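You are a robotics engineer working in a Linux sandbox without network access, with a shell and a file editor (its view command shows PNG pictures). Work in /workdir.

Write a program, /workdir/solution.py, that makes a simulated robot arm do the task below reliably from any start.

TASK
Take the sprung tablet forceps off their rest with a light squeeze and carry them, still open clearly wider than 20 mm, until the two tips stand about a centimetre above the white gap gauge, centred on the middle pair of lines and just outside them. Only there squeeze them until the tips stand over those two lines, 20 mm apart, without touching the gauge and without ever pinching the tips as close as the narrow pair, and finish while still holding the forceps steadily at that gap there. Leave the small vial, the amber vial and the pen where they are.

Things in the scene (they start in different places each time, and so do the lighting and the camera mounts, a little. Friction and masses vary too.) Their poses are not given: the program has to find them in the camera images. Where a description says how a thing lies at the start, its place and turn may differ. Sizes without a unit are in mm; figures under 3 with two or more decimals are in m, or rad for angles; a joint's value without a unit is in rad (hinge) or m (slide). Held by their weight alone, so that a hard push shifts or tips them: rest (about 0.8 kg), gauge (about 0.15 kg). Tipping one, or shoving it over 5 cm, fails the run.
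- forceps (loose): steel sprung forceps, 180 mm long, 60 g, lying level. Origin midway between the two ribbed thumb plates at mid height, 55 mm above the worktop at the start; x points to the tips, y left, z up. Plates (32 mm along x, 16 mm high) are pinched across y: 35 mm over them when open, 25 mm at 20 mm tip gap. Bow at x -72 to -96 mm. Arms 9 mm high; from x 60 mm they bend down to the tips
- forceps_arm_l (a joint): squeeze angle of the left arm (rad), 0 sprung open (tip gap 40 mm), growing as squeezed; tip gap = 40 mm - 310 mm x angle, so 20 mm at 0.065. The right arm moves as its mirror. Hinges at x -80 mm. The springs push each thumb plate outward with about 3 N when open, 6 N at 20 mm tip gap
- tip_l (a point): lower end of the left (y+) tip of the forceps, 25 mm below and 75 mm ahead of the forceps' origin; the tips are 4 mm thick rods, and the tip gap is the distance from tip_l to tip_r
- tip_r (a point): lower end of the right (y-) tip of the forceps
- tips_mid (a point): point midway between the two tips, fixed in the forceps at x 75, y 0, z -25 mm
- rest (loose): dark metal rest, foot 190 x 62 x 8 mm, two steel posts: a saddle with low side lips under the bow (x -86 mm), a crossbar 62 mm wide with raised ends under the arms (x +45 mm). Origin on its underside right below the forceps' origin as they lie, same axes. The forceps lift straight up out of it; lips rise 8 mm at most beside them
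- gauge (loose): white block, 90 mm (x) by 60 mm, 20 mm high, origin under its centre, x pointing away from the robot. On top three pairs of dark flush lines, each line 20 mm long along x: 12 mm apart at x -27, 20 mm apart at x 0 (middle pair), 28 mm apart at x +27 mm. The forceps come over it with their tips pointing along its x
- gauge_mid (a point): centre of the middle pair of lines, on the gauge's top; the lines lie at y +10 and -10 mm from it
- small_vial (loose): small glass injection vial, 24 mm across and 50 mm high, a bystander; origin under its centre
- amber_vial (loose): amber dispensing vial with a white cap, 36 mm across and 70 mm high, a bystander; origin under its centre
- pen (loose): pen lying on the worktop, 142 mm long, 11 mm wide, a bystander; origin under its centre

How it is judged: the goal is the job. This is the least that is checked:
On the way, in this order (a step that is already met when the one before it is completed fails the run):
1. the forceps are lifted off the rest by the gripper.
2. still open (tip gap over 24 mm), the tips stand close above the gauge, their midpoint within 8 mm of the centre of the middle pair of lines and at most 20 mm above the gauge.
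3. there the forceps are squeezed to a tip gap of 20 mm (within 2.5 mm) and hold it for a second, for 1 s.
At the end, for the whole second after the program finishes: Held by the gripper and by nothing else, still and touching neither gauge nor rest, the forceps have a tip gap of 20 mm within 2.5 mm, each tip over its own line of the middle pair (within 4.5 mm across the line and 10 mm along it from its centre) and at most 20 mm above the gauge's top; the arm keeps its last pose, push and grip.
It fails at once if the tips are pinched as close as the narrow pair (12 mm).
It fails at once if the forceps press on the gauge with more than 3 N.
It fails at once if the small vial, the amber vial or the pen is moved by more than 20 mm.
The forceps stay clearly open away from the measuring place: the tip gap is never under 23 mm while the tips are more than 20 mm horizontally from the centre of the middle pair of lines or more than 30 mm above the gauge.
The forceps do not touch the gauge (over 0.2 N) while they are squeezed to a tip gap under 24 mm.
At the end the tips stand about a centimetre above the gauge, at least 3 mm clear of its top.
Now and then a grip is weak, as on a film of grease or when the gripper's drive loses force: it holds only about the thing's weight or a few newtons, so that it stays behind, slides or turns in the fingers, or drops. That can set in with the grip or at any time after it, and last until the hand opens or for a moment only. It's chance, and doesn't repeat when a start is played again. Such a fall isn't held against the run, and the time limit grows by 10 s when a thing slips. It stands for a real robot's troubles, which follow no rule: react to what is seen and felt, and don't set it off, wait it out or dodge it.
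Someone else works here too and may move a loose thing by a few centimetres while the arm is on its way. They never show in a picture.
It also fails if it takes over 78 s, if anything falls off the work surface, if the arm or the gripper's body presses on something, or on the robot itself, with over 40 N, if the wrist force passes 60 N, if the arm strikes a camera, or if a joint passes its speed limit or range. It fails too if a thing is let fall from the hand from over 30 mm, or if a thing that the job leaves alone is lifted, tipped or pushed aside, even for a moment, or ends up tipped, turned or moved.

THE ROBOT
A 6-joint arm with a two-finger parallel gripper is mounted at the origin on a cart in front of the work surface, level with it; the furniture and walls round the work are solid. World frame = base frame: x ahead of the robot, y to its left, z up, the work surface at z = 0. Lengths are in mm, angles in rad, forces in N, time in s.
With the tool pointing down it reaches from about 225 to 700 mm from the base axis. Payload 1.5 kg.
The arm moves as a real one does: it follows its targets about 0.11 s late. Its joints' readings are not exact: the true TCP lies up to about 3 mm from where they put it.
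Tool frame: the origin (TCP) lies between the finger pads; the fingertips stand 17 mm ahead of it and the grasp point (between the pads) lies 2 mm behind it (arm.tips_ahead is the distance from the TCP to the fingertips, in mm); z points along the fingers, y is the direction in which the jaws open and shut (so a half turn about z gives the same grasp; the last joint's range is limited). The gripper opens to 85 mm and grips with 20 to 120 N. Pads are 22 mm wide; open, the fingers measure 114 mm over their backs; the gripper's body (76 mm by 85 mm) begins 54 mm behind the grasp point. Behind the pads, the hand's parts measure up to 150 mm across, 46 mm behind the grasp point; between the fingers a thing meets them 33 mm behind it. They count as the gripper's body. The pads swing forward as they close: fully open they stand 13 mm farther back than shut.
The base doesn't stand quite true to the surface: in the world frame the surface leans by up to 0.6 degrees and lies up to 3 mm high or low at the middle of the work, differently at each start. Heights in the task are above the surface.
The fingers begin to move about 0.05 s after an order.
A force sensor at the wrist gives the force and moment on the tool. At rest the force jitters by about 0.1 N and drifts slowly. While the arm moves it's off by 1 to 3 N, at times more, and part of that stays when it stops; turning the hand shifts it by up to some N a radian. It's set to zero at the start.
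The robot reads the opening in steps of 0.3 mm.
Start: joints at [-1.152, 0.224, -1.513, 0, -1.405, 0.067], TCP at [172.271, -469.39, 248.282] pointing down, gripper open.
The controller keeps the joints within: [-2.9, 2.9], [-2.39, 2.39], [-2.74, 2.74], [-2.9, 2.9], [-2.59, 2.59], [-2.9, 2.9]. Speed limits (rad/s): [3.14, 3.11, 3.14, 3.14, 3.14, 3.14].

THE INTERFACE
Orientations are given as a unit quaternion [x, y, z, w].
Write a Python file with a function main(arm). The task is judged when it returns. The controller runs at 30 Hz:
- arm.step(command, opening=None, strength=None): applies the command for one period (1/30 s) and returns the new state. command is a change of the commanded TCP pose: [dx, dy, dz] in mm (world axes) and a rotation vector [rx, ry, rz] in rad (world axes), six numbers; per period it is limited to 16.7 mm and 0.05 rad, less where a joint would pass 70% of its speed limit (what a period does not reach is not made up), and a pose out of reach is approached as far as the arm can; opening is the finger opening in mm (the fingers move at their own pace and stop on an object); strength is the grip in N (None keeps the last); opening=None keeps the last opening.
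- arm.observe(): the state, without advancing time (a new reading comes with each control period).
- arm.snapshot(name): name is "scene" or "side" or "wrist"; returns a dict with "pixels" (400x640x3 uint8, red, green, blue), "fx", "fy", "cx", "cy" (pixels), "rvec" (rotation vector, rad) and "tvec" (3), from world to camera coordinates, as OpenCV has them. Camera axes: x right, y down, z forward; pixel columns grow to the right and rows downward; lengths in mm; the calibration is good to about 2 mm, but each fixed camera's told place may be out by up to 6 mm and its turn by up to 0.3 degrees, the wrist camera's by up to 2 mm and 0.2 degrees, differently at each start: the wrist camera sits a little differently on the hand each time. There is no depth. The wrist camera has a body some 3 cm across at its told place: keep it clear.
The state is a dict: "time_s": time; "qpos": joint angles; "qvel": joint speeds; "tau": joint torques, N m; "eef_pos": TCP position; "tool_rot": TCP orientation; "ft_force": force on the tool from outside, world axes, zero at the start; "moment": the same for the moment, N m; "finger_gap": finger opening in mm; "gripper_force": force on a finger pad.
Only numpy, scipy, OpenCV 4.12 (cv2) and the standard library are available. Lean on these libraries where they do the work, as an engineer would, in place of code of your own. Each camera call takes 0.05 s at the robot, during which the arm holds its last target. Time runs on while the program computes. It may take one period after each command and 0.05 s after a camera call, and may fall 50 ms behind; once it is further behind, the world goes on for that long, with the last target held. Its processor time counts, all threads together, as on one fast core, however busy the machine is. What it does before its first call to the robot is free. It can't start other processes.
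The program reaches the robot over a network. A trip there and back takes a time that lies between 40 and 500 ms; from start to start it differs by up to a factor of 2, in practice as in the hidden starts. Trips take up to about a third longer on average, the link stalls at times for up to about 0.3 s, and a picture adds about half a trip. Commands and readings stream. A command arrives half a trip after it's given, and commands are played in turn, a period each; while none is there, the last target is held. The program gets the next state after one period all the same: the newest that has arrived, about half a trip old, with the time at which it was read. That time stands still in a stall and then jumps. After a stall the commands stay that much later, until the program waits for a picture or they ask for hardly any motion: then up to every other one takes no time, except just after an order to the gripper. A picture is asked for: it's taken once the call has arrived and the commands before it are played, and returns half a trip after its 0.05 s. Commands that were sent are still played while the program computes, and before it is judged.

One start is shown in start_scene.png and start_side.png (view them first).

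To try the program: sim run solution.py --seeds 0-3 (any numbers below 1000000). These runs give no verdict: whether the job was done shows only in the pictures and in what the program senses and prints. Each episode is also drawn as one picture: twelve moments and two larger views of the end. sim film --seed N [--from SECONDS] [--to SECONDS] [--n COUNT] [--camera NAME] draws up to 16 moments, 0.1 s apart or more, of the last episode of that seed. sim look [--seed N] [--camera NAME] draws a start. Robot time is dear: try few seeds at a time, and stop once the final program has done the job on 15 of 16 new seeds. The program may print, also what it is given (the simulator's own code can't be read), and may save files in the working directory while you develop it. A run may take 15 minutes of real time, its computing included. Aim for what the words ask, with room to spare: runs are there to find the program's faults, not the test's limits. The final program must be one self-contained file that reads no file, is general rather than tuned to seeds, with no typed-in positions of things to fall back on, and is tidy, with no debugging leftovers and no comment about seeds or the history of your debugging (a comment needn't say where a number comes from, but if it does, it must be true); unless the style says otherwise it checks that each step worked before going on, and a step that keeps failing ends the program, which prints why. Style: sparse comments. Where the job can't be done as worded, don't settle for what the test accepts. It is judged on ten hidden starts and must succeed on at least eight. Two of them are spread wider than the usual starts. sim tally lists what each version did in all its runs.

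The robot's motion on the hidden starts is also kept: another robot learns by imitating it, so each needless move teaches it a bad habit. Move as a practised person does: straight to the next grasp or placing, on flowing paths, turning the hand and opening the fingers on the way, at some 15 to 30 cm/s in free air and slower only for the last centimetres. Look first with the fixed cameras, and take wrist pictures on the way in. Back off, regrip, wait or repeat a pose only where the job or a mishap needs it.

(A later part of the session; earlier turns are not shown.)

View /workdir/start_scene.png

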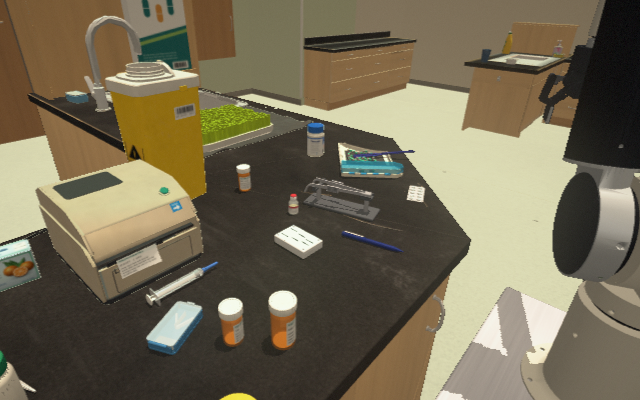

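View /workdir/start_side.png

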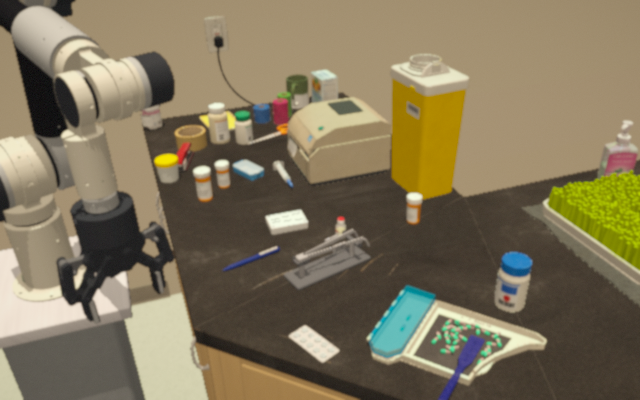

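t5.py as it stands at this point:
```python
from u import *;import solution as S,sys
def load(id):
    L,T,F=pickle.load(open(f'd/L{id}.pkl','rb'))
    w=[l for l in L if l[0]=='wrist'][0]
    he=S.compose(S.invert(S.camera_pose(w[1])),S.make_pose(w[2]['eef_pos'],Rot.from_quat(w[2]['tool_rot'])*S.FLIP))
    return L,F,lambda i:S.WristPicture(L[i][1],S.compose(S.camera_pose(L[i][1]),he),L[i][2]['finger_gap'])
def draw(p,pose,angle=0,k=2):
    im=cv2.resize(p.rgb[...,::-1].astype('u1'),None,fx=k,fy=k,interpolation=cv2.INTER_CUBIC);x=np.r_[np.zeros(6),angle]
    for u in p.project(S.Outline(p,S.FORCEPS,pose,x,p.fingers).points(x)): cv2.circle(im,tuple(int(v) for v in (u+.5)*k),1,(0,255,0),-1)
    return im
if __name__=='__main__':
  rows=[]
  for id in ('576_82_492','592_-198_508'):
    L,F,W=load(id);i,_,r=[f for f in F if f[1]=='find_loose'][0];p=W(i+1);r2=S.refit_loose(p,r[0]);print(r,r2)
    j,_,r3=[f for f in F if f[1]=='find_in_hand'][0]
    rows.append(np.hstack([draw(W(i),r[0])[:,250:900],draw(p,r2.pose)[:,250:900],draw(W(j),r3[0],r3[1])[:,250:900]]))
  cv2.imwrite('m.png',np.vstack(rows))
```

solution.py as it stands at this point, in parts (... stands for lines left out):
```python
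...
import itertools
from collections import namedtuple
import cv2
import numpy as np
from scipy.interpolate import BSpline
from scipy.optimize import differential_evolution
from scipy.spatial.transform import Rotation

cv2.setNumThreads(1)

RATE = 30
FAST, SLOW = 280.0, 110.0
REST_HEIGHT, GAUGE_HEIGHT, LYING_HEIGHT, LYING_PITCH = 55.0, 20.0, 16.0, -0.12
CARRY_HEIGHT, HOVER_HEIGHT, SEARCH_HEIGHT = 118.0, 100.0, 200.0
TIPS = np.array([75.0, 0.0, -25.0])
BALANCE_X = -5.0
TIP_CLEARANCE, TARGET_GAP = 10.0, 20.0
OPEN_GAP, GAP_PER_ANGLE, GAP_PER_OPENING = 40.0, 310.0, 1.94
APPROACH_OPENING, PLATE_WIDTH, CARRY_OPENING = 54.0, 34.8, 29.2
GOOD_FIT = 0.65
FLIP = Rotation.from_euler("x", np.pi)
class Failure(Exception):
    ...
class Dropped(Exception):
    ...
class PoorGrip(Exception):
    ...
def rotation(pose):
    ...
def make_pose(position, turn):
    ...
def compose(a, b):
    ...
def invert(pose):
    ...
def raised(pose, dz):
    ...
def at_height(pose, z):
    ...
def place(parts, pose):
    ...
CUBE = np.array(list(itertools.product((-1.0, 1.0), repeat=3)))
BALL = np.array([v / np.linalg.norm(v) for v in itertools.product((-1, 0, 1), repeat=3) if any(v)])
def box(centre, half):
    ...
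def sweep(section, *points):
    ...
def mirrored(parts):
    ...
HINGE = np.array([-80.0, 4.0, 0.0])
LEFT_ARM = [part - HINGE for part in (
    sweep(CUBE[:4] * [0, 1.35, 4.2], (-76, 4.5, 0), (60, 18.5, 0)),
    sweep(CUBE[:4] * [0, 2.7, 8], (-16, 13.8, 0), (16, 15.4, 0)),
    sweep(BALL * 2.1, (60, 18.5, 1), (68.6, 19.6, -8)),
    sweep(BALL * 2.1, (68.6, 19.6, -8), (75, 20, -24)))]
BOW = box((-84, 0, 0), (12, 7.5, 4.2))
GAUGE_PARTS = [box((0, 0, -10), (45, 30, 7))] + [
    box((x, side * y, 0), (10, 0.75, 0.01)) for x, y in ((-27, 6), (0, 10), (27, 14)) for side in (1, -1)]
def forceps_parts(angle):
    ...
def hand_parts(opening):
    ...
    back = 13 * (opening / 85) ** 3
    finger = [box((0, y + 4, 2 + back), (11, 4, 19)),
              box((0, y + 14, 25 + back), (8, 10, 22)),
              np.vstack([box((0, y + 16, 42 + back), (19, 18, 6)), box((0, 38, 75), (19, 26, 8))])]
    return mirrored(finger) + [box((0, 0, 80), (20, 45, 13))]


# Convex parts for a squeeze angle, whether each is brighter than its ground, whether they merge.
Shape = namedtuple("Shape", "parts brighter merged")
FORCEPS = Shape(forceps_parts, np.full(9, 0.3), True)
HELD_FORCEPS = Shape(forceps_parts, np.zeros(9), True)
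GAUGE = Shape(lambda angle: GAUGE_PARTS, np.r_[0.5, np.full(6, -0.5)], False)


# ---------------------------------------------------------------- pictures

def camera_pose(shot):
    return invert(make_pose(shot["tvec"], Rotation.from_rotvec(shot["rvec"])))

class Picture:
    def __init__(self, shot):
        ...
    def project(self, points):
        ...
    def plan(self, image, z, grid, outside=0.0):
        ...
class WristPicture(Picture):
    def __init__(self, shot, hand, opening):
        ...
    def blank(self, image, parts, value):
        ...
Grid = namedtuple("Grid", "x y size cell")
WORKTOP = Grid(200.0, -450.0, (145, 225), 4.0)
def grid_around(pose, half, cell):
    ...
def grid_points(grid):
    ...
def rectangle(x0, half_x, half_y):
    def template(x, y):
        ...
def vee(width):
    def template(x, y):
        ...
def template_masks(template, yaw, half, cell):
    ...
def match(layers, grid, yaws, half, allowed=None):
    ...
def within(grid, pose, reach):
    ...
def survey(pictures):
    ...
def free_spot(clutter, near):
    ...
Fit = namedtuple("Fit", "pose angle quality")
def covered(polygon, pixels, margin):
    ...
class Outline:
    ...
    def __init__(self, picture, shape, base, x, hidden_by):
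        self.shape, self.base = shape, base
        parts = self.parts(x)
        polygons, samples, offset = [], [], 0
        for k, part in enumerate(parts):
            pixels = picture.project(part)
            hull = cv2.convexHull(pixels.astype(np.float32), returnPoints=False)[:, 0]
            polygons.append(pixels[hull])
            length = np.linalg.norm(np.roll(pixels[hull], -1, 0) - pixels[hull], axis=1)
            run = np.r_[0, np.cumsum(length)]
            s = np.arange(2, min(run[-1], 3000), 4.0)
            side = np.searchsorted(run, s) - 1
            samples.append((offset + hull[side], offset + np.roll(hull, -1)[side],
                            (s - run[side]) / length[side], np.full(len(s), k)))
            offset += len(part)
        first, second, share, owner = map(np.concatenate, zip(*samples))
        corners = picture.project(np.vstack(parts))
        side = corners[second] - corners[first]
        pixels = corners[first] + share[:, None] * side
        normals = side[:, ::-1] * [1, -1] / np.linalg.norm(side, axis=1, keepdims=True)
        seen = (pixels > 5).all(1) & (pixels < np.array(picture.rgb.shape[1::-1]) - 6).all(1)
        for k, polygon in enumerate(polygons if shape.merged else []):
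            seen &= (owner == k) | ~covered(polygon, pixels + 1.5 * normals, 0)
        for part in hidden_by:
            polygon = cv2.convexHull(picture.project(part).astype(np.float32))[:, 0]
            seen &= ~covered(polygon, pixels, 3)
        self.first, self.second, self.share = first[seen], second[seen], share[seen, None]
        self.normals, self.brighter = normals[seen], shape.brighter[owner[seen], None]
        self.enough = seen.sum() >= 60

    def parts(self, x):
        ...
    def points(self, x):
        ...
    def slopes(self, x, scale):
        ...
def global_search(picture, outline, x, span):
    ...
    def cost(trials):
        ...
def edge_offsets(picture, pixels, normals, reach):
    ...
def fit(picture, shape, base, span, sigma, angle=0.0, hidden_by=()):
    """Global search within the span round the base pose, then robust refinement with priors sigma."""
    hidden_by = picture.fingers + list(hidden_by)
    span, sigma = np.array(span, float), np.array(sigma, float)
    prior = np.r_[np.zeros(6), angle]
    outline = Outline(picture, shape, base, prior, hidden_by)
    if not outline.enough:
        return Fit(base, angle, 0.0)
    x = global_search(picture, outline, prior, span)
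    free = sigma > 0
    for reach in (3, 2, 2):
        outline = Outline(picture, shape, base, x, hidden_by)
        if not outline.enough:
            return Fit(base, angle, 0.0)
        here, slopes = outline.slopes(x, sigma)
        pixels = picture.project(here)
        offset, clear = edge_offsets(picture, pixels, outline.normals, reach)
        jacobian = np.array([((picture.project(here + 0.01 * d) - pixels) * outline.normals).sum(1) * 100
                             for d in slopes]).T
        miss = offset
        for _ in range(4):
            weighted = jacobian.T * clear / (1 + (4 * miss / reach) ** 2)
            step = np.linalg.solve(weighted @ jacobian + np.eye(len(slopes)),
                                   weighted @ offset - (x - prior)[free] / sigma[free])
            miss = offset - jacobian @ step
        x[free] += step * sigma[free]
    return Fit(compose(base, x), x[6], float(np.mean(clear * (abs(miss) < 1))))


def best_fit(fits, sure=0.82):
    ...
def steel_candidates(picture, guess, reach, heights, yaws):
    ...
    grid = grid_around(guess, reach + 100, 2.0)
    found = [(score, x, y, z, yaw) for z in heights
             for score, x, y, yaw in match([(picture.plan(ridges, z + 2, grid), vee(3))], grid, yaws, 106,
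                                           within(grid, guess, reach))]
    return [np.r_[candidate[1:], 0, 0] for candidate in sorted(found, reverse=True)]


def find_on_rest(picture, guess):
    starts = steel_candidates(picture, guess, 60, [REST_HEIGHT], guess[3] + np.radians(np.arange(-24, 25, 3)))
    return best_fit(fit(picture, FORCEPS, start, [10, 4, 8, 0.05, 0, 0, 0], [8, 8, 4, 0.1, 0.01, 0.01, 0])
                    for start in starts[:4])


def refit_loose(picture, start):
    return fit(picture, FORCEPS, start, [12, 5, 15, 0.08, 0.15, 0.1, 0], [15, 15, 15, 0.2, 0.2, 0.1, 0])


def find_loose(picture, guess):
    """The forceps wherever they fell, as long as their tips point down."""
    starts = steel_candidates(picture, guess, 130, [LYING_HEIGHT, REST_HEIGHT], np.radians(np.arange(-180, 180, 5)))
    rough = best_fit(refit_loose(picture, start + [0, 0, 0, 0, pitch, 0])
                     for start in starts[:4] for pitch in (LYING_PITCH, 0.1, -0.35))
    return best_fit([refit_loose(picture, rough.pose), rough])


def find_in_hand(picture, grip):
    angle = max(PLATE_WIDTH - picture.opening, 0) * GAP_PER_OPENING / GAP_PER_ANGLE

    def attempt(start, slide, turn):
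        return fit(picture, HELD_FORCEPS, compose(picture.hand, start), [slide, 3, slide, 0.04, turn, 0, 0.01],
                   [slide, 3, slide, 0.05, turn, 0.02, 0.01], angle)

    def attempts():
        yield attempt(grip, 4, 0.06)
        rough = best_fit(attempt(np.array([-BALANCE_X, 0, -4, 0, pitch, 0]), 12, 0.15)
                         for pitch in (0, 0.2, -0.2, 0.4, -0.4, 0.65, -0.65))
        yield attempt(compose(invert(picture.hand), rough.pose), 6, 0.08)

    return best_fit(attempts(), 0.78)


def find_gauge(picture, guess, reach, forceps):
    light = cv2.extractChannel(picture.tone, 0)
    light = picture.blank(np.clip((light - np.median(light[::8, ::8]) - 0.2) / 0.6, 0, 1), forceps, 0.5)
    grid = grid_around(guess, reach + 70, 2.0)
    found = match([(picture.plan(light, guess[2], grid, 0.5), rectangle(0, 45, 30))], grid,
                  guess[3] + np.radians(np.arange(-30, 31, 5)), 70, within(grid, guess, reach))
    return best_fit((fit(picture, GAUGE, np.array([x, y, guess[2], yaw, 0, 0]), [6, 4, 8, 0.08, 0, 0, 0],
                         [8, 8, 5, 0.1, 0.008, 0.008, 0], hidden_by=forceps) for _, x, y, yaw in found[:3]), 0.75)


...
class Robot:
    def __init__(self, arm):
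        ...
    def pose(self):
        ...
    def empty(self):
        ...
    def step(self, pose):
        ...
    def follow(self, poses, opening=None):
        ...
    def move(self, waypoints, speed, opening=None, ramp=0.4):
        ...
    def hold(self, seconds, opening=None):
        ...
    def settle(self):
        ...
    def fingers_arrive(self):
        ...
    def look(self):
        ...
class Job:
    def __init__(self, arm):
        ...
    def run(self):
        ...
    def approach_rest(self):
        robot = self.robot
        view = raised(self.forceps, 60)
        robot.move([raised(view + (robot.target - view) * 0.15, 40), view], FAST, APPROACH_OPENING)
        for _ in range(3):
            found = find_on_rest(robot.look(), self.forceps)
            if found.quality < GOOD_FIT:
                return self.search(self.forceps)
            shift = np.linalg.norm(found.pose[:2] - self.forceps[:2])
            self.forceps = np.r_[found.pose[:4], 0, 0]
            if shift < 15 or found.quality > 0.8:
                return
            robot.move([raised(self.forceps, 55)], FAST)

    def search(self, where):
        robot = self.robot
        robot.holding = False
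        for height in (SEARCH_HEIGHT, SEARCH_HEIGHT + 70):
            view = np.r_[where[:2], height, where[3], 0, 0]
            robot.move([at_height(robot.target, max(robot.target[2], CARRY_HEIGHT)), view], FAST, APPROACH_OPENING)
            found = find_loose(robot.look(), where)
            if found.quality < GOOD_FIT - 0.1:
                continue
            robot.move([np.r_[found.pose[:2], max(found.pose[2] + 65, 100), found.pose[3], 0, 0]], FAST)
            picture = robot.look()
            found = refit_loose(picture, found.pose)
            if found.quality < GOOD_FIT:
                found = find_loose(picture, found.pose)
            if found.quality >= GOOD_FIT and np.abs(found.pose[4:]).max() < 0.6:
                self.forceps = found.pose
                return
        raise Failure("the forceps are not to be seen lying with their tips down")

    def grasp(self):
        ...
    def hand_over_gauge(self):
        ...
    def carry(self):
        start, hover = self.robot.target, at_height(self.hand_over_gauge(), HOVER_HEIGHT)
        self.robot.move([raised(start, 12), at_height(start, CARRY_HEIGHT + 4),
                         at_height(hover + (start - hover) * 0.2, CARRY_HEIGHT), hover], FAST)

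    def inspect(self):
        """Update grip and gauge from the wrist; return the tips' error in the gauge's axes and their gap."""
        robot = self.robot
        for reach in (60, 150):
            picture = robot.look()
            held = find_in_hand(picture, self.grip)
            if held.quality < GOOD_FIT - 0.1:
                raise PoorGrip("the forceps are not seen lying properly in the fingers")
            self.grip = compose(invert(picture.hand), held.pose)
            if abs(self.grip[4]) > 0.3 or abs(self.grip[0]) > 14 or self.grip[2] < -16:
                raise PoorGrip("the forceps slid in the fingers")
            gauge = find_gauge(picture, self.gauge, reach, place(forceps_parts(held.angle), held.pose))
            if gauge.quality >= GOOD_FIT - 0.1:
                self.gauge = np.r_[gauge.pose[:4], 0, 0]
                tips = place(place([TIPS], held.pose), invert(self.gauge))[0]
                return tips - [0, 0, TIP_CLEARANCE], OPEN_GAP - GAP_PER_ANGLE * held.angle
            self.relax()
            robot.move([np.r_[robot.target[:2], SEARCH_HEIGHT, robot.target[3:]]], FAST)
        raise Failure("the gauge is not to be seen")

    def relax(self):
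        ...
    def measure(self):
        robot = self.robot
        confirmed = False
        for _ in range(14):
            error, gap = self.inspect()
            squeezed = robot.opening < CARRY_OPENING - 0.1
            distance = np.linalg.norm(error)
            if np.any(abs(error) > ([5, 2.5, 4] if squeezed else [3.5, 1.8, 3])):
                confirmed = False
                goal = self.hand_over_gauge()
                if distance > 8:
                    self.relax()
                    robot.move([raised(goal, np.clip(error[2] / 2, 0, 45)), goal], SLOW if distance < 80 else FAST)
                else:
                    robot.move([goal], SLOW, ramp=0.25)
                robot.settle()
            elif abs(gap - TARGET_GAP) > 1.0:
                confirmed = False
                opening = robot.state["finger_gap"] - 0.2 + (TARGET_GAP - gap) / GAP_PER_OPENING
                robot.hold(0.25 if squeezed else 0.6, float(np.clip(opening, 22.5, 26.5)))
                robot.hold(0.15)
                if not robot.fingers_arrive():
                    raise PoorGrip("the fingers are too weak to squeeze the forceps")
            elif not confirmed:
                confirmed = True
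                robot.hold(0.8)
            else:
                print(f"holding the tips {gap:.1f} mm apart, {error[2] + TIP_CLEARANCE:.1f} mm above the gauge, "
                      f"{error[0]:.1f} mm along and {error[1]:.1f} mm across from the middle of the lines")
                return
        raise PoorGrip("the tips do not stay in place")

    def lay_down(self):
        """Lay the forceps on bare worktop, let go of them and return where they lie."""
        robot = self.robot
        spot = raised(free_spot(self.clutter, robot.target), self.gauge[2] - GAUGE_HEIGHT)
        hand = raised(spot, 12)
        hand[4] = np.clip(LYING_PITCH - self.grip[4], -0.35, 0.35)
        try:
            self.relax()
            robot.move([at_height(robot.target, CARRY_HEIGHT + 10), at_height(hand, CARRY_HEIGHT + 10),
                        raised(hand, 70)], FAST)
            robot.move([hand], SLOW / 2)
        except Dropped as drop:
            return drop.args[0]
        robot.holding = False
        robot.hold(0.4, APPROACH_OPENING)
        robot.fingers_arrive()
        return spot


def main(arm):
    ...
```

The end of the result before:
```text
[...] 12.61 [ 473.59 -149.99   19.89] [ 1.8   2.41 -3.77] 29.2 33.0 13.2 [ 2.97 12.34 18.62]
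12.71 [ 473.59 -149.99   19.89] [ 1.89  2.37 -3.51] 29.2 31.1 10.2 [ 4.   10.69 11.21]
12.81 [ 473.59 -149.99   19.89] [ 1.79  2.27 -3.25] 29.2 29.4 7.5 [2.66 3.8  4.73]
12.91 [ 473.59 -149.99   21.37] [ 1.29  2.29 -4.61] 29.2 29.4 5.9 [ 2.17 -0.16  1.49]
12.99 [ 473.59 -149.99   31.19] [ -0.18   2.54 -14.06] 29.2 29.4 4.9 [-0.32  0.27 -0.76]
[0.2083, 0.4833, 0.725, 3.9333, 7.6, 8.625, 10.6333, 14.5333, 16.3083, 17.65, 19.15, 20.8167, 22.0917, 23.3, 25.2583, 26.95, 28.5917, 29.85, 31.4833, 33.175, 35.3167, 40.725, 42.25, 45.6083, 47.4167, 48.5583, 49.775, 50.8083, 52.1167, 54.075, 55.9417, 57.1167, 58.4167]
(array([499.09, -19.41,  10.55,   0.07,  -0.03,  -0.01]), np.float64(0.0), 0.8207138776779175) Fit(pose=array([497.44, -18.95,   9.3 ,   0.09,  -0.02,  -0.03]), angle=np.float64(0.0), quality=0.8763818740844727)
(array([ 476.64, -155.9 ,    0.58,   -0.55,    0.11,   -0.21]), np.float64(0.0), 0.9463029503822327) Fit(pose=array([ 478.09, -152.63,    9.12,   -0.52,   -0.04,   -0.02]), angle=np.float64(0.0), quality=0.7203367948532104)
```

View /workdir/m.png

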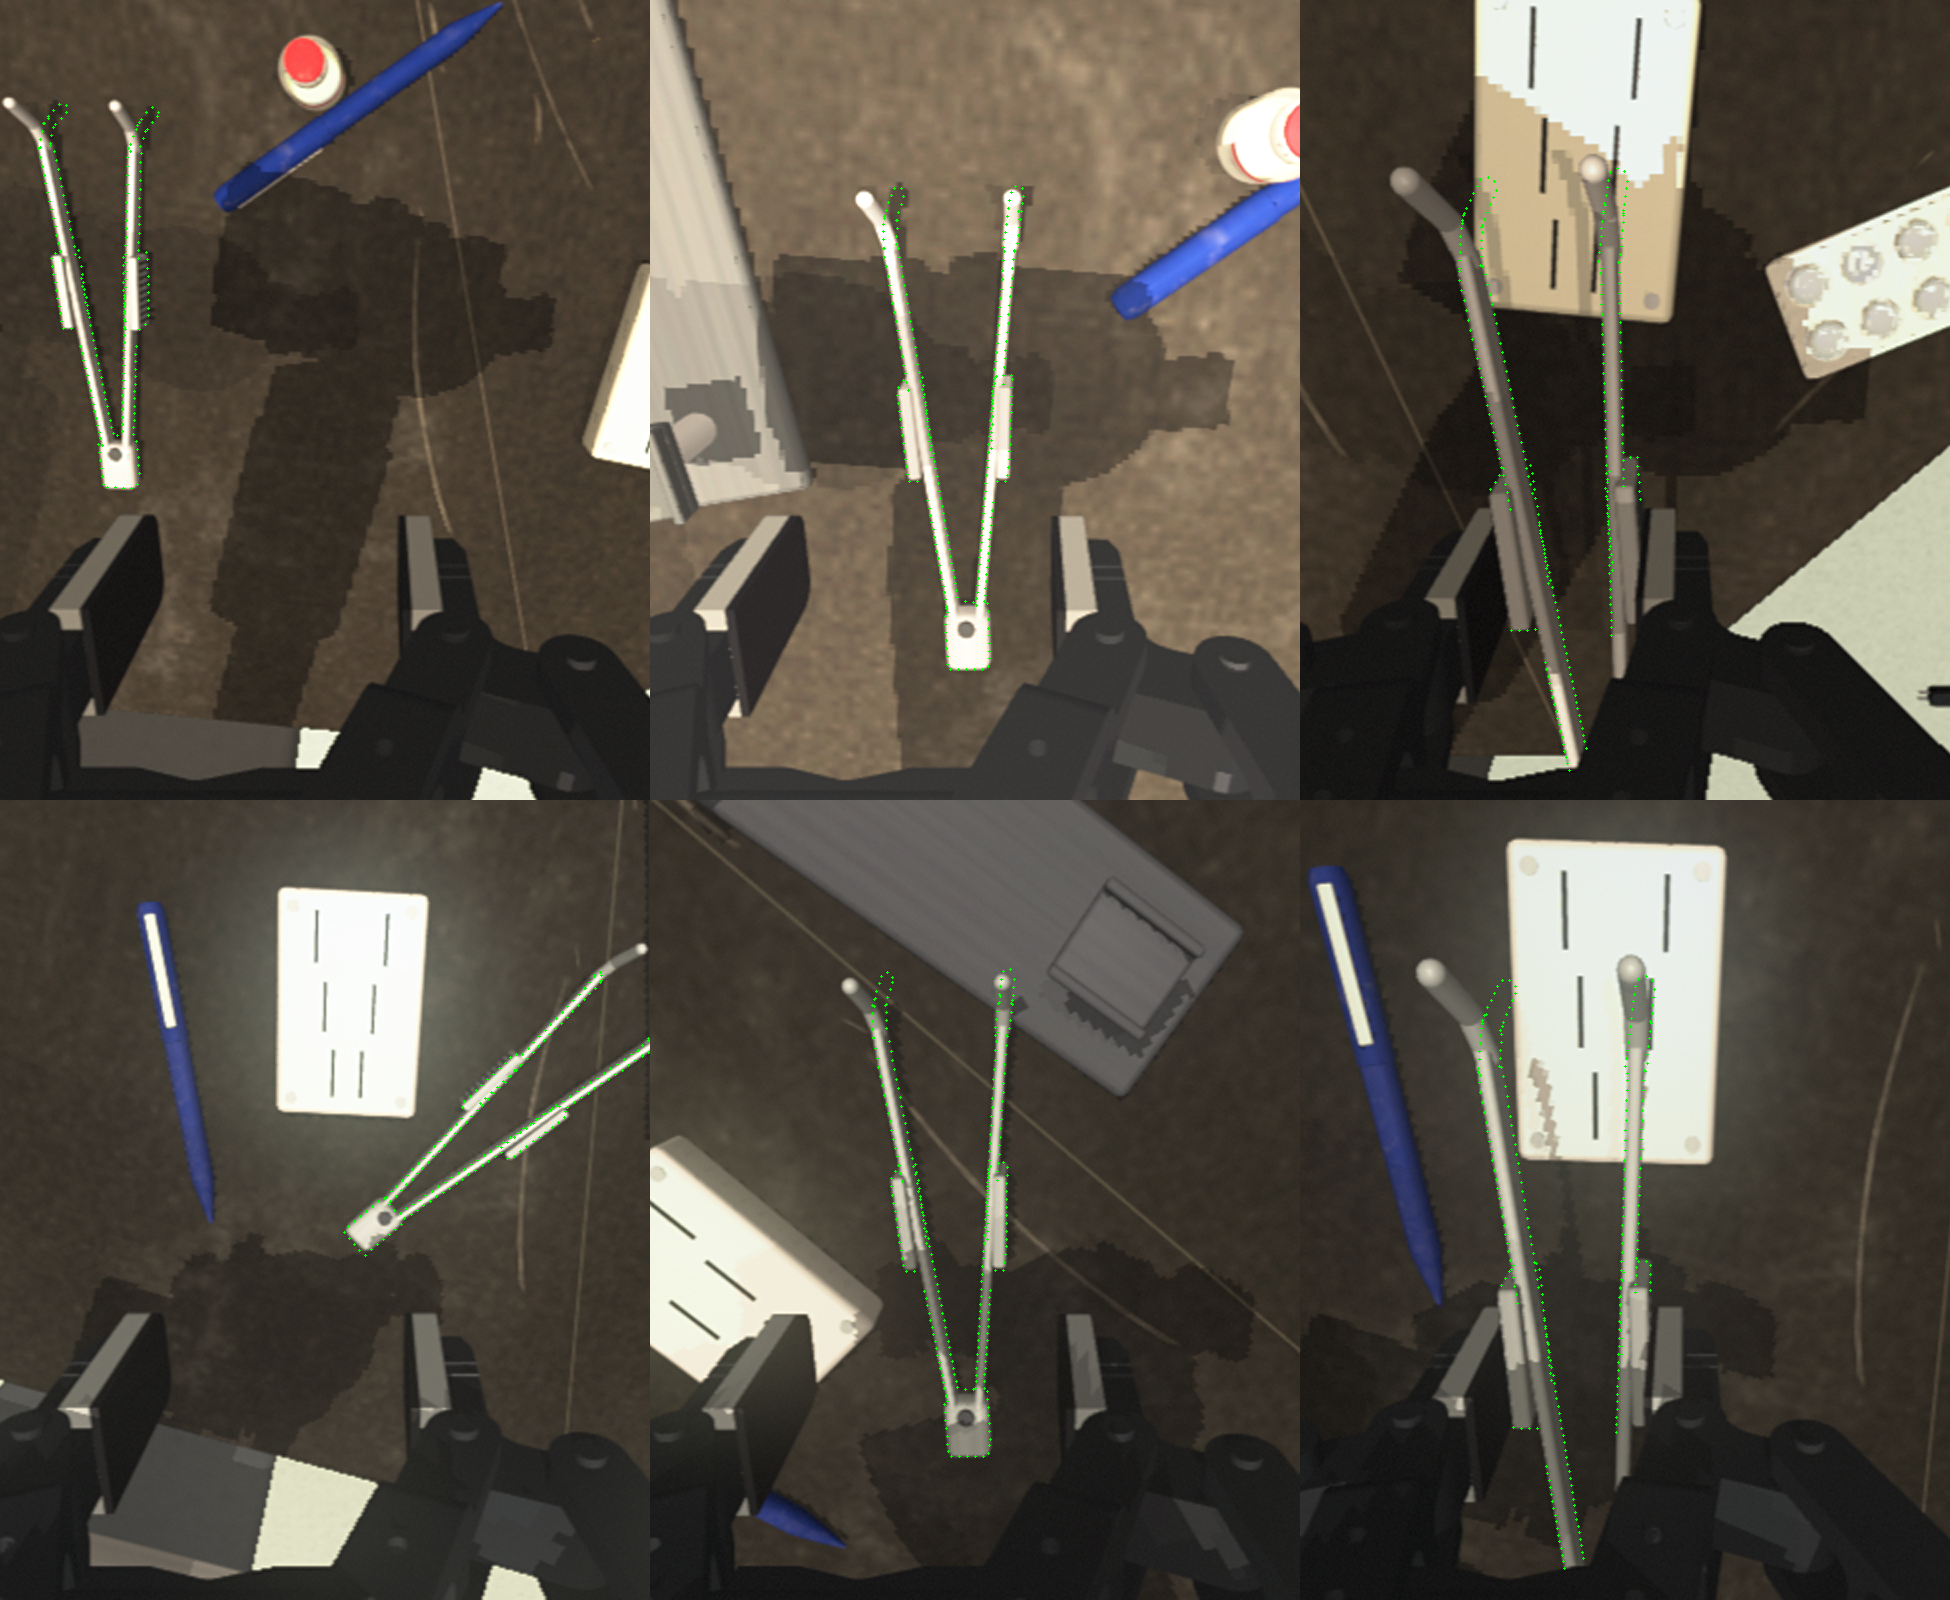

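```bash
cd /workdir; python3 - <<'E'
s=open('solution.py').read()
def rep(a,b):
    global s
    assert s.count(a)==1,a
    s=s.replace(a,b)
rep('''# Convex parts for a squeeze angle, whether each is brighter than its ground, whether they merge.
Shape = namedtuple("Shape", "parts brighter merged")
FORCEPS = Shape(forceps_parts, np.full(9, 0.3), True)
HELD_FORCEPS = Shape(forceps_parts, np.zeros(9), True)
GAUGE = Shape(lambda angle: GAUGE_PARTS, np.r_[0.5, np.full(6, -0.5)], False)
''','''# parts(angle) gives convex parts; per part, its expected contrast and its weight in a fit's quality.
Shape = namedtuple("Shape", "parts brighter importance merged")
FORCEPS = Shape(forceps_parts, np.full(9, 0.3), np.array([1, 1, 4, 4] * 2 + [1]), True)
HELD_FORCEPS = FORCEPS._replace(brighter=np.zeros(9))
GAUGE = Shape(lambda angle: GAUGE_PARTS, np.r_[0.5, np.full(6, -0.5)], np.ones(7), False)
''')
rep("        self.enough =","        self.importance = shape.importance[owner[seen]]\n        self.enough =")
rep("float(np.mean(clear * (abs(miss) < 1)))","float(np.average(clear * (abs(miss) < 1), weights=outline.importance))")
rep('''def refit_loose(picture, start):
    return fit(picture, FORCEPS, start, [12, 5, 15, 0.08, 0.15, 0.1, 0], [15, 15, 15, 0.2, 0.2, 0.1, 0])
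''','''def fit_loose(picture, start):
    return fit(picture, FORCEPS, start, [12, 5, 15, 0.08, 0.15, 0.1, 0], [15, 15, 15, 0.2, 0.2, 0.1, 0])


def fit_either_way_up(picture, start):
    fits = [fit_loose(picture, start + [0, 0, 0, 0, 0, roll]) for roll in (0, np.pi)]
    return max(fits, key=lambda f: f.quality)
''')
rep('''    """The forceps wherever they fell, as long as their tips point down."""
''','')
rep('''    rough = best_fit(refit_loose(picture, start + [0, 0, 0, 0, pitch, 0])
                     for start in starts[:4] for pitch in (LYING_PITCH, 0.1, -0.35))
    return best_fit([refit_loose(picture, rough.pose), rough])
''','''    rough = best_fit(fit_loose(picture, start + [0, 0, 0, 0, pitch, roll]) for start in starts[:4]
                     for pitch, roll in ((LYING_PITCH, 0), (0, np.pi), (0.1, 0), (-0.35, 0)))
    return fit_either_way_up(picture, rough.pose)
''')
rep('''            found = refit_loose(picture, found.pose)
''','''            found = fit_either_way_up(picture, found.pose)
''')
rep('''            if found.quality >= GOOD_FIT and np.abs(found.pose[4:]).max() < 0.6:
                self.forceps = found.pose
                return
        raise Failure("the forceps are not to be seen lying with their tips down")
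''','''            if found.quality < GOOD_FIT:
                continue
            if np.abs(found.pose[4:]).max() > 0.6:
                raise Failure("the forceps lie overturned, and the hand cannot turn them over")
            self.forceps = np.r_[found.pose[:5], found.pose[5] if abs(found.pose[5]) > 0.1 else 0]
            return
        raise Failure("the forceps are not to be seen lying where they can be gripped")
''')
rep("FAST, SLOW = 280.0, 110.0","FAST, LOADED, SLOW = 280.0, 220.0, 110.0")
rep("118.0, 100.0, 200.0","112.0, 100.0, 200.0")
rep("CARRY_HEIGHT), hover], FAST)","CARRY_HEIGHT), hover], LOADED)")
rep('''            robot.move([at_height(robot.target, CARRY_HEIGHT + 10), at_height(hand, CARRY_HEIGHT + 10),
                        raised(hand, 70)], FAST)
            robot.move([hand], SLOW / 2)
''','''            robot.move([at_height(robot.target, travel), at_height(hand, travel), raised(hand, 75)], LOADED)
            robot.move([hand], SLOW)
''')
rep('''0.35, 0.35)
        try:''','''0.35, 0.35)
        travel = CARRY_HEIGHT + 30
        try:''')
rep('''        confirmed = False
        for _ in range(14):
            error, gap = self.inspect()
''','''        confirmed, tips_before, slides = False, None, 0
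        for _ in range(12):
            error, gap = self.inspect()
            tips = place([TIPS], self.grip)[0]
            if tips_before is not None and np.linalg.norm(tips - tips_before) > (1.8 if confirmed else 3.5):
                confirmed, slides = False, slides + 1
            if slides == 2:
                raise PoorGrip("the forceps keep sliding in the fingers")
            tips_before = tips
''')
rep("    return best_fit(attempts(), 0.78)","    return best_fit(attempts(), 0.8)")
open('solution.py','w').write(s)
E
cat > t6.py <<'E'
from t5 import *
import time
for f in sorted(glob.glob('d/L*')):
    id=f[3:-4];L,F,W=load(id);o=[]
    for i,n,r in F:
        if n=='find_on_rest': q=S.find_on_rest(W(i),r[0]+[20,-25,0,.15,0,0]);o.append('R%.2f(%.1f)'%(q.quality,np.linalg.norm(q.pose[:3]-r[0][:3])))
        if n=='find_in_hand' and len(o)<6: p=W(i);q=S.find_in_hand(p,np.array([5.,0,0,0,0,0]));o.append('H%.2f(%.1f)'%(q.quality,np.linalg.norm(S.place([S.TIPS],q.pose)[0]-S.place([S.TIPS],r[0])[0])))
        if n=='find_loose':
            t=time.time();p=W(i);q=S.find_loose(p,p.hand);t=time.time()-t;a=[S.fit_loose(W(i+1),q.pose+[0,0,0,0,0,k]) for k in(0,np.pi)]
            print('   loose',q.pose,'%.2f'%q.quality,'%.1fs'%t,[(x.pose[2:],round(x.quality,2)) for x in a])
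    print(id,*o)
E
OPENBLAS_NUM_THREADS=1 python3 t6.py
```

```text
456_-118_468 R0.74(0.1) H0.81(3.0) H0.83(0.2) H0.83(0.2) H0.85(6.3) H0.84(5.5)
456_-210_584 R0.87(0.0) H0.86(0.0) H0.84(0.2) H0.85(0.1) H0.85(0.1)
   loose [ 478.82 -190.81   59.43   -0.04   -0.03    0.  ] 0.95 0.7s [(array([58.32, -0.04, -0.02,  0.01]), 0.87), (array([58.33, -0.04, -0.01, -3.12]), 0.74)]
476_-194_600 R0.94(0.0) H0.86(0.2) H0.86(0.0) H0.84(0.4) H0.87(0.6)
   loose [ 536.53 -140.57   58.76   -0.04   -0.     -0.  ] 0.95 0.9s [(array([56.91, -0.04, -0.  , -0.  ]), 0.95), (array([57.47, -0.04, -0.  , -3.13]), 0.75)]
536_-142_596 R0.93(0.0) H0.91(0.1) H0.84(0.1) H0.84(0.2) H0.88(0.5)
   loose [ 423.08 -203.97   29.73    0.22   -0.24    0.03] 0.95 0.5s [(array([29.09,  0.23, -0.23,  0.02]), 0.92), (array([31.26,  0.23, -0.23, -3.12]), 0.76)]
552_78_500 R0.89(0.0) H0.89(0.0) H0.92(0.5) H0.62(7.5) H0.90(0.2) H0.88(0.0)
556_66_584 R0.92(0.0) H0.84(0.0) H0.92(0.6) H0.92(0.3) H0.91(0.1)
560_-10_600 R0.93(0.0) H0.86(0.2) H0.91(0.3) H0.88(0.3) H0.88(0.7) H0.92(0.7)
568_-194_500 R0.95(0.0) H0.87(0.2) H0.91(0.1) H0.86(0.3) H0.87(0.1)
572_-258_520 R0.80(0.0) H0.90(0.6) H0.89(0.6) H0.88(0.7) H0.90(0.2)
   loose [498.95 -19.14   9.79   0.08  -0.02   3.14] 0.91 0.5s [(array([10.17,  0.09, -0.02,  3.13]), 0.95), (array([ 9.27,  0.09, -0.02, -0.03]), 0.75)]
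576_82_492 R0.85(0.0) H0.61(1.4) H0.55(2.5) H0.60(0.4) H0.57(0.9) H0.61(5.4)
   loose [ 476.97 -155.49    2.47   -0.54    0.08   -0.2 ] 0.91 0.5s [(array([ 9.09, -0.52, -0.04, -0.01]), 0.6), (array([10.22, -0.52, -0.04,  3.13]), 0.83)]
   loose [ 380.25 -117.74   14.78    0.25   -0.06   -3.09] 0.87 0.5s [(array([11.67,  0.25, -0.04, -3.1 ]), 0.83), (array([11.26,  0.25, -0.05,  0.06]), 0.67)]
592_-198_508 R0.83(0.0) H0.66(6.5) H0.63(11.3) H0.61(0.3) H0.60(6.7) H0.60(3.7)
604_82_492 R0.83(0.0) H0.88(0.1) H0.86(7.7) H0.83(8.2) H0.92(0.4) H0.92(0.4)
   loose [ 400.78 -277.71   29.37   -0.26   -0.26    0.06] 0.69 1.2s [(array([23.93, -0.26, -0.24, -0.02]), 0.82), (array([24.92, -0.26, -0.25,  3.1 ]), 0.71)]
612_-30_480 R0.88(0.0) H0.82(0.1) H0.83(0.0) H0.48(0.5) H0.86(1.0) H0.85(0.2)
632_102_604 R0.86(0.1) H0.88(0.6) H0.94(0.5) H0.88(0.1) H0.89(0.2)
```

```bash
cd /workdir; cat > t7.py <<'E'
from t5 import *
import time
D=[]
for f in sorted(glob.glob('d/L*')):
    id=f[3:-4]
    if id in('576_82_492','592_-198_508'):continue
    L,F,W=load(id)
    for i,n,r in [f for f in F if f[1]=='find_in_hand' and f[2][2]>.82][::2][:5]:
        p=W(i);D.append((p,S.compose(S.invert(p.hand),r[0]),r))
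def bench(fn,name):
    rng=np.random.default_rng(0);E=[];t=time.time()
    for p,g,r in D:
        for k in range(3):
            q=fn(p,g+rng.uniform(-1,1,6)*[6,1.5,7,.02,.16,0]);e=S.place([S.TIPS],q.pose)[0]-S.place([S.TIPS],r[0])[0];E.append([*e,310*(q.angle-r[1]),q.quality-r[2]])
    E=np.array(E);z=abs(E[:,2]);print(name,len(E),'z pct',np.percentile(z,[50,90,97,100]),'gap',abs(E[:,3]).max(),'dq bad',E[z>3,4][:10],'t %.3f'%((time.time()-t)/len(E)))
def att(p,start,slide,turn,sig=None):
    a=max(S.PLATE_WIDTH-p.opening,0)*1.94/310;sg=sig or (slide,turn)
    return S.fit(p,S.HELD_FORCEPS,S.compose(p.hand,start),[slide,3,slide,.04,turn,0,.01],[sg[0],3,sg[0],.05,sg[1],.02,.01],a)
rel=lambda p,f:S.compose(S.invert(p.hand),f.pose)*[1,1,1,1,1,0]
if __name__=='__main__':
    bench(S.find_in_hand,'now')
    bench(lambda p,g:att(p,g,8,.18),'wide')
    def two(p,g):
        a=att(p,g,8,.18);return max([a,att(p,rel(p,a),4,.08,(8,.18))],key=lambda f:f.quality)
    bench(two,'two')
    def two2(p,g):
        a=att(p,g,8,.18);return att(p,rel(p,a),4,.1,(8,.18))
    bench(two2,'two2')
E
OPENBLAS_NUM_THREADS=1 python3 t7.py
```

```text
now 99 z pct [0.47 2.61 5.4  7.73] gap 1.9201463893836213 dq bad [-0.01 -0.02  0.    0.02  0.01 -0.03 -0.05 -0.07] t 0.070
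wide 99 z pct [0.19 0.95 1.41 6.87] gap 1.136141945578681 dq bad [-0.02] t 0.048
two 99 z pct [0.14 0.7  1.26 1.48] gap 0.4087334803643101 dq bad [] t 0.091
two2 99 z pct [0.18 0.88 1.28 1.43] gap 0.392703742209894 dq bad [] t 0.091
```

```bash
cd /workdir; python3 - <<'E'
s=open('solution.py').read()
a=s.index("    def attempt(start, slide, turn):");b=s.index("def find_gauge")
s=s[:a]+'''    def attempt(start, slide, turn):
        return fit(picture, HELD_FORCEPS, compose(picture.hand, start), [slide, 3, slide, 0.04, turn, 0, 0.01],
                   [8, 3, 8, 0.05, 0.18, 0.02, 0.01], angle)

    starts = [grip] + [np.array([-BALANCE_X, 0, z, 0, pitch, 0])
                       for z, pitch in ((-12, 0), (-4, 0.3), (-4, -0.3), (-4, 0.6), (-4, -0.6))]
    rough = best_fit((attempt(start, 8, 0.18) for start in starts), 0.78)
    return attempt(np.r_[compose(invert(picture.hand), rough.pose)[:5], 0], 4, 0.1)


'''+s[b:]
s=s.replace('''            if held.quality < GOOD_FIT - 0.1:''','''            if held.quality < GOOD_FIT:''')
open('solution.py','w').write(s)
E
mk(){ cat solution.py rec_tail.py > $1; cat >> $1; }
turn(){ mk $1 <<E
_c=Job.carry;_done=[]
def _carry(self):
    _c(self)
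    if _done: return
    _done.append(1);r=self.robot;top=r.target.copy();sp=free_spot(self.clutter,r.target);sp[4]=$2
    r.move([at_height(sp,130)],LOADED);r.move([at_height(sp,27)],60);r.hold(.3);r.move([at_height(sp,120),top],LOADED)
Job.carry=_carry
E
}
turn fE.py -0.45; turn fF.py 0.5
inj(){ mk $1 <<E
_s=_Rec.step;_st={'n':0,'h':0}
def _step(s,c,o=None,f=None):
    st=s.a.observe()
    if st['gripper_force']>2: _st['h']+=1
    if _st['n']==0 and ($2): _st['n']=1;print('inject',st['time_s'])
    if 0<_st['n']<14: _st['n']+=1;o=min(29+_st['n'],37.5)
    return _s(s,c,o,f)
_Rec.step=_step
E
}
inj fB.py "_st['h']>28"
sim run fE.py --seeds 14; sim run fF.py --seeds 15; sim run fB.py --seeds 16-18
```

```text
seed 14: ran (18.11 s, 0.97 s of it while the program computed)
  peaks (forces smoothed over 0.04 s; joint_speed as a share of its limit): {'wrist_N': 1.99, 'joint_speed': 0.46}
  printed:
    survey [ 456. -126.] 36 [540. 110.] 0
      3.8 find_on_rest  q0.86 [ 455.4 -126.5   55.8] [31.8 -0.4 -0.1] 
     12.4 find_in_hand  q0.92 [ 4.1 -0.8  0.6] [-0.3  7.7  0.2] gap 29.8 fg 29.4 F 4.4
     12.4 find_gauge    q0.98 [547.3 109.9  19.5] [8.3 0.1 0.2] 
     14.2 find_in_hand  q0.88 [ 3.9 -0.7  0.4] [-0.4  7.3  0.3] gap 29.9 fg 29.4 F 4.4
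     14.2 find_gauge    q0.99 [547.4 109.8  19.9] [8.3 0.  0.1] 
     15.3 find_in_hand  q0.80 [ 3.5 -0.7 -0.1] [-0.6  6.8  0.1] gap 19.6 fg 24.4 F 7.8
     15.3 find_gauge    q0.99 [547.4 109.8  20. ] [8.3 0.1 0.2] 
     16.6 find_in_hand  q0.78 [ 3.5 -0.7 -0. ] [-0.6  6.6  0.1] gap 19.5 fg 24.4 F 7.8
     16.6 find_gauge    q0.99 [547.4 109.8  20. ] [8.3 0.  0.2] 
    holding the tips 19.5 mm apart, 10.6 mm above the gauge, -0.2 mm along and -0.4 mm across from the middle of the lines
    log 456_-126_540
seed 14 drawn, picture: /workdir/pics/film_26_14.png
1 run
seed 15: ran (28.47 s, 1.66 s of it while the program computed)
  peaks (forces smoothed over 0.04 s; joint_speed as a share of its limit): {'wrist_N': 2.21, 'joint_speed': 0.28}
  printed:
    survey [608. -26.] -42 [508. 318.] -72
      3.6 find_on_rest  q0.83 [614.4 -20.5  53.9] [-40.6  -0.    0.5] 
     14.4 find_in_hand  q0.91 [ 5.3  1.7 -0.7] [ -0.2 -28.3   0.6] gap 30.1 fg 29.4 F 4.3
    taking a new grip: the forceps slid in the fingers
     19.5 find_loose    q0.90 [573.5 137.5  19.6] [-49.5  -7.9   2.5] 
     25.2 find_in_hand  q0.95 [ 4.7  1.6 -7. ] [ 0.4 -0.4  0.9] gap 29.8 fg 29.4 F 4.7
     25.2 find_gauge    q0.31 [505.1 319.9  15.6] [-65.5   0.   -0. ] 
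     26.4 find_in_hand  q0.95 [ 4.6  1.5 -6.7] [ 0.4 -0.6  1.1] gap 29.6 fg 29.4 F 4.7
     26.4 find_gauge    q0.35 [514.3 323.4  10.6] [-65.3  -0.    0.1] 
    stopped: the gauge is not to be seen
    log 608_-26_508
seed 15 drawn, picture: /workdir/pics/film_27_15.png
1 run
seed 16: ran (19.72 s, 1.85 s of it while the program computed)
  peaks (forces smoothed over 0.04 s; joint_speed as a share of its limit): {'wrist_N': 36.1, 'joint_speed': 0.18}; upsets: ['gauge was moved 20 mm at 4.1 s']
  printed:
    survey [ 468. -226.] 6 [636. -26.] 12
      3.4 find_on_rest  q0.91 [ 467.3 -228.3   60.5] [ 1.7 -0.4  0.1] 
    inject 5.9
    the forceps slipped out of the fingers
      8.0 find_loose    q0.93 [ 521.6 -119.3   24.5] [10.2 -6.5 -1. ] 
     13.1 find_in_hand  q0.94 [ 3.9 -0.  -7.7] [-0.8 -0.7  0.5] gap 29.5 fg 29.4 F 4.4
     13.1 find_gauge    q0.73 [651.7 -34.1  24.1] [13.8 -0.  -0. ] 
     14.5 find_in_hand  q0.89 [ 3.9  0.  -7.9] [-0.8 -0.8  0.3] gap 29.6 fg 29.4 F 4.4
     14.5 find_gauge    q0.99 [656.1 -32.8  24.1] [13.8 -0.   0.1] 
     15.8 find_in_hand  q0.88 [ 3.9 -0.  -7.8] [-0.8 -0.7  0.3] gap 29.6 fg 29.4 F 4.4
     15.8 find_gauge    q0.98 [656.1 -32.8  24. ] [13.8 -0.   0. ] 
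     16.9 find_in_hand  q0.80 [ 3.3 -0.  -8.8] [-1.  -1.4  0.4] gap 19.8 fg 24.4 F 7.6
     16.9 find_gauge    q0.98 [656.1 -32.8  24.1] [13.8 -0.   0.1] 
     18.1 find_in_hand  q0.81 [ 3.3 -0.  -8.9] [-1.  -1.6  0.4] gap 19.8 fg 24.4 F 7.6
     18.1 find_gauge    q0.98 [656.1 -32.8  24.1] [13.8 -0.   0.1] 
    holding the tips 19.8 mm apart, 10.3 mm above the gauge, -0.4 mm along and -0.5 mm across from the middle of the lines
    log 468_-226_636
seed 17: ran (11.84 s, 0.96 s of it while the program computed)
  peaks (forces smoothed over 0.04 s; joint_speed as a share of its limit): {'wrist_N': 2.2, 'joint_speed': 0.18}
  printed:
    survey [604. -30.] -6 [ 572. -250.] 6
      3.9 find_on_rest  q0.94 [604.6 -29.1  58.8] [-4.8 -0.5  0.6] 
    inject 6.4083
    the forceps slipped out of the fingers
      8.7 find_loose    q0.91 [ 563.2 -149.4   10.8] [  -6.    -2.5 -176.3] 
    stopped: the forceps lie overturned, and the hand cannot turn them over
    log 604_-30_572
seed 18: ran (19.52 s, 1.62 s of it while the program computed)
  peaks (forces smoothed over 0.04 s; joint_speed as a share of its limit): {'wrist_N': 2.05, 'joint_speed': 0.21}; upsets: ['gauge was moved 35 mm at 4.9 s']
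  printed:
    survey [ 552. -190.] 0 [456.   2.] 0
      3.9 find_on_rest  q0.88 [ 556.4 -196.5   59.1] [ 0.3 -0.3  0.1] 
    inject 6.4167
    the forceps slipped out of the fingers
      8.5 find_loose    q0.93 [ 471.4 -103.7   21. ] [ 1.7 -8.2 -0.6] 
     14.0 find_in_hand  q0.84 [ 2.9 -0.6 -7.2] [-1.  -1.2  0.1] gap 29.4 fg 29.4 F 4.4
     14.0 find_gauge    q0.98 [489.1  14.5  23.9] [2.7 0.  0.2] 
     15.5 find_in_hand  q0.87 [ 3.1 -0.6 -7.5] [-0.9 -0.5 -0.2] gap 29.8 fg 29.4 F 4.4
     15.5 find_gauge    q0.98 [489.6  14.7  24.2] [2.7 0.1 0.1] 
     16.7 find_in_hand  q0.90 [ 2.6 -0.8 -7.4] [-1.1 -1.3  0. ] gap 19.5 fg 24.4 F 7.6
     16.7 find_gauge    q0.98 [489.6  14.7  24.2] [2.7 0.1 0.1] 
     18.0 find_in_hand  q0.90 [ 2.7 -0.8 -7.2] [-1.1 -1.4  0. ] gap 19.5 fg 24.4 F 7.6
     18.0 find_gauge    q0.99 [489.6  14.7  24.2] [2.7 0.1 0.1] 
    holding the tips 19.5 mm apart, 10.7 mm above the gauge, -0.1 mm along and -0.8 mm across from the middle of the lines
    log 552_-190_456
seed 16 drawn, picture: /workdir/pics/film_30_16.png
seed 17 drawn, picture: /workdir/pics/film_30_17.png
seed 18 drawn, picture: /workdir/pics/film_30_18.png
3 run
```

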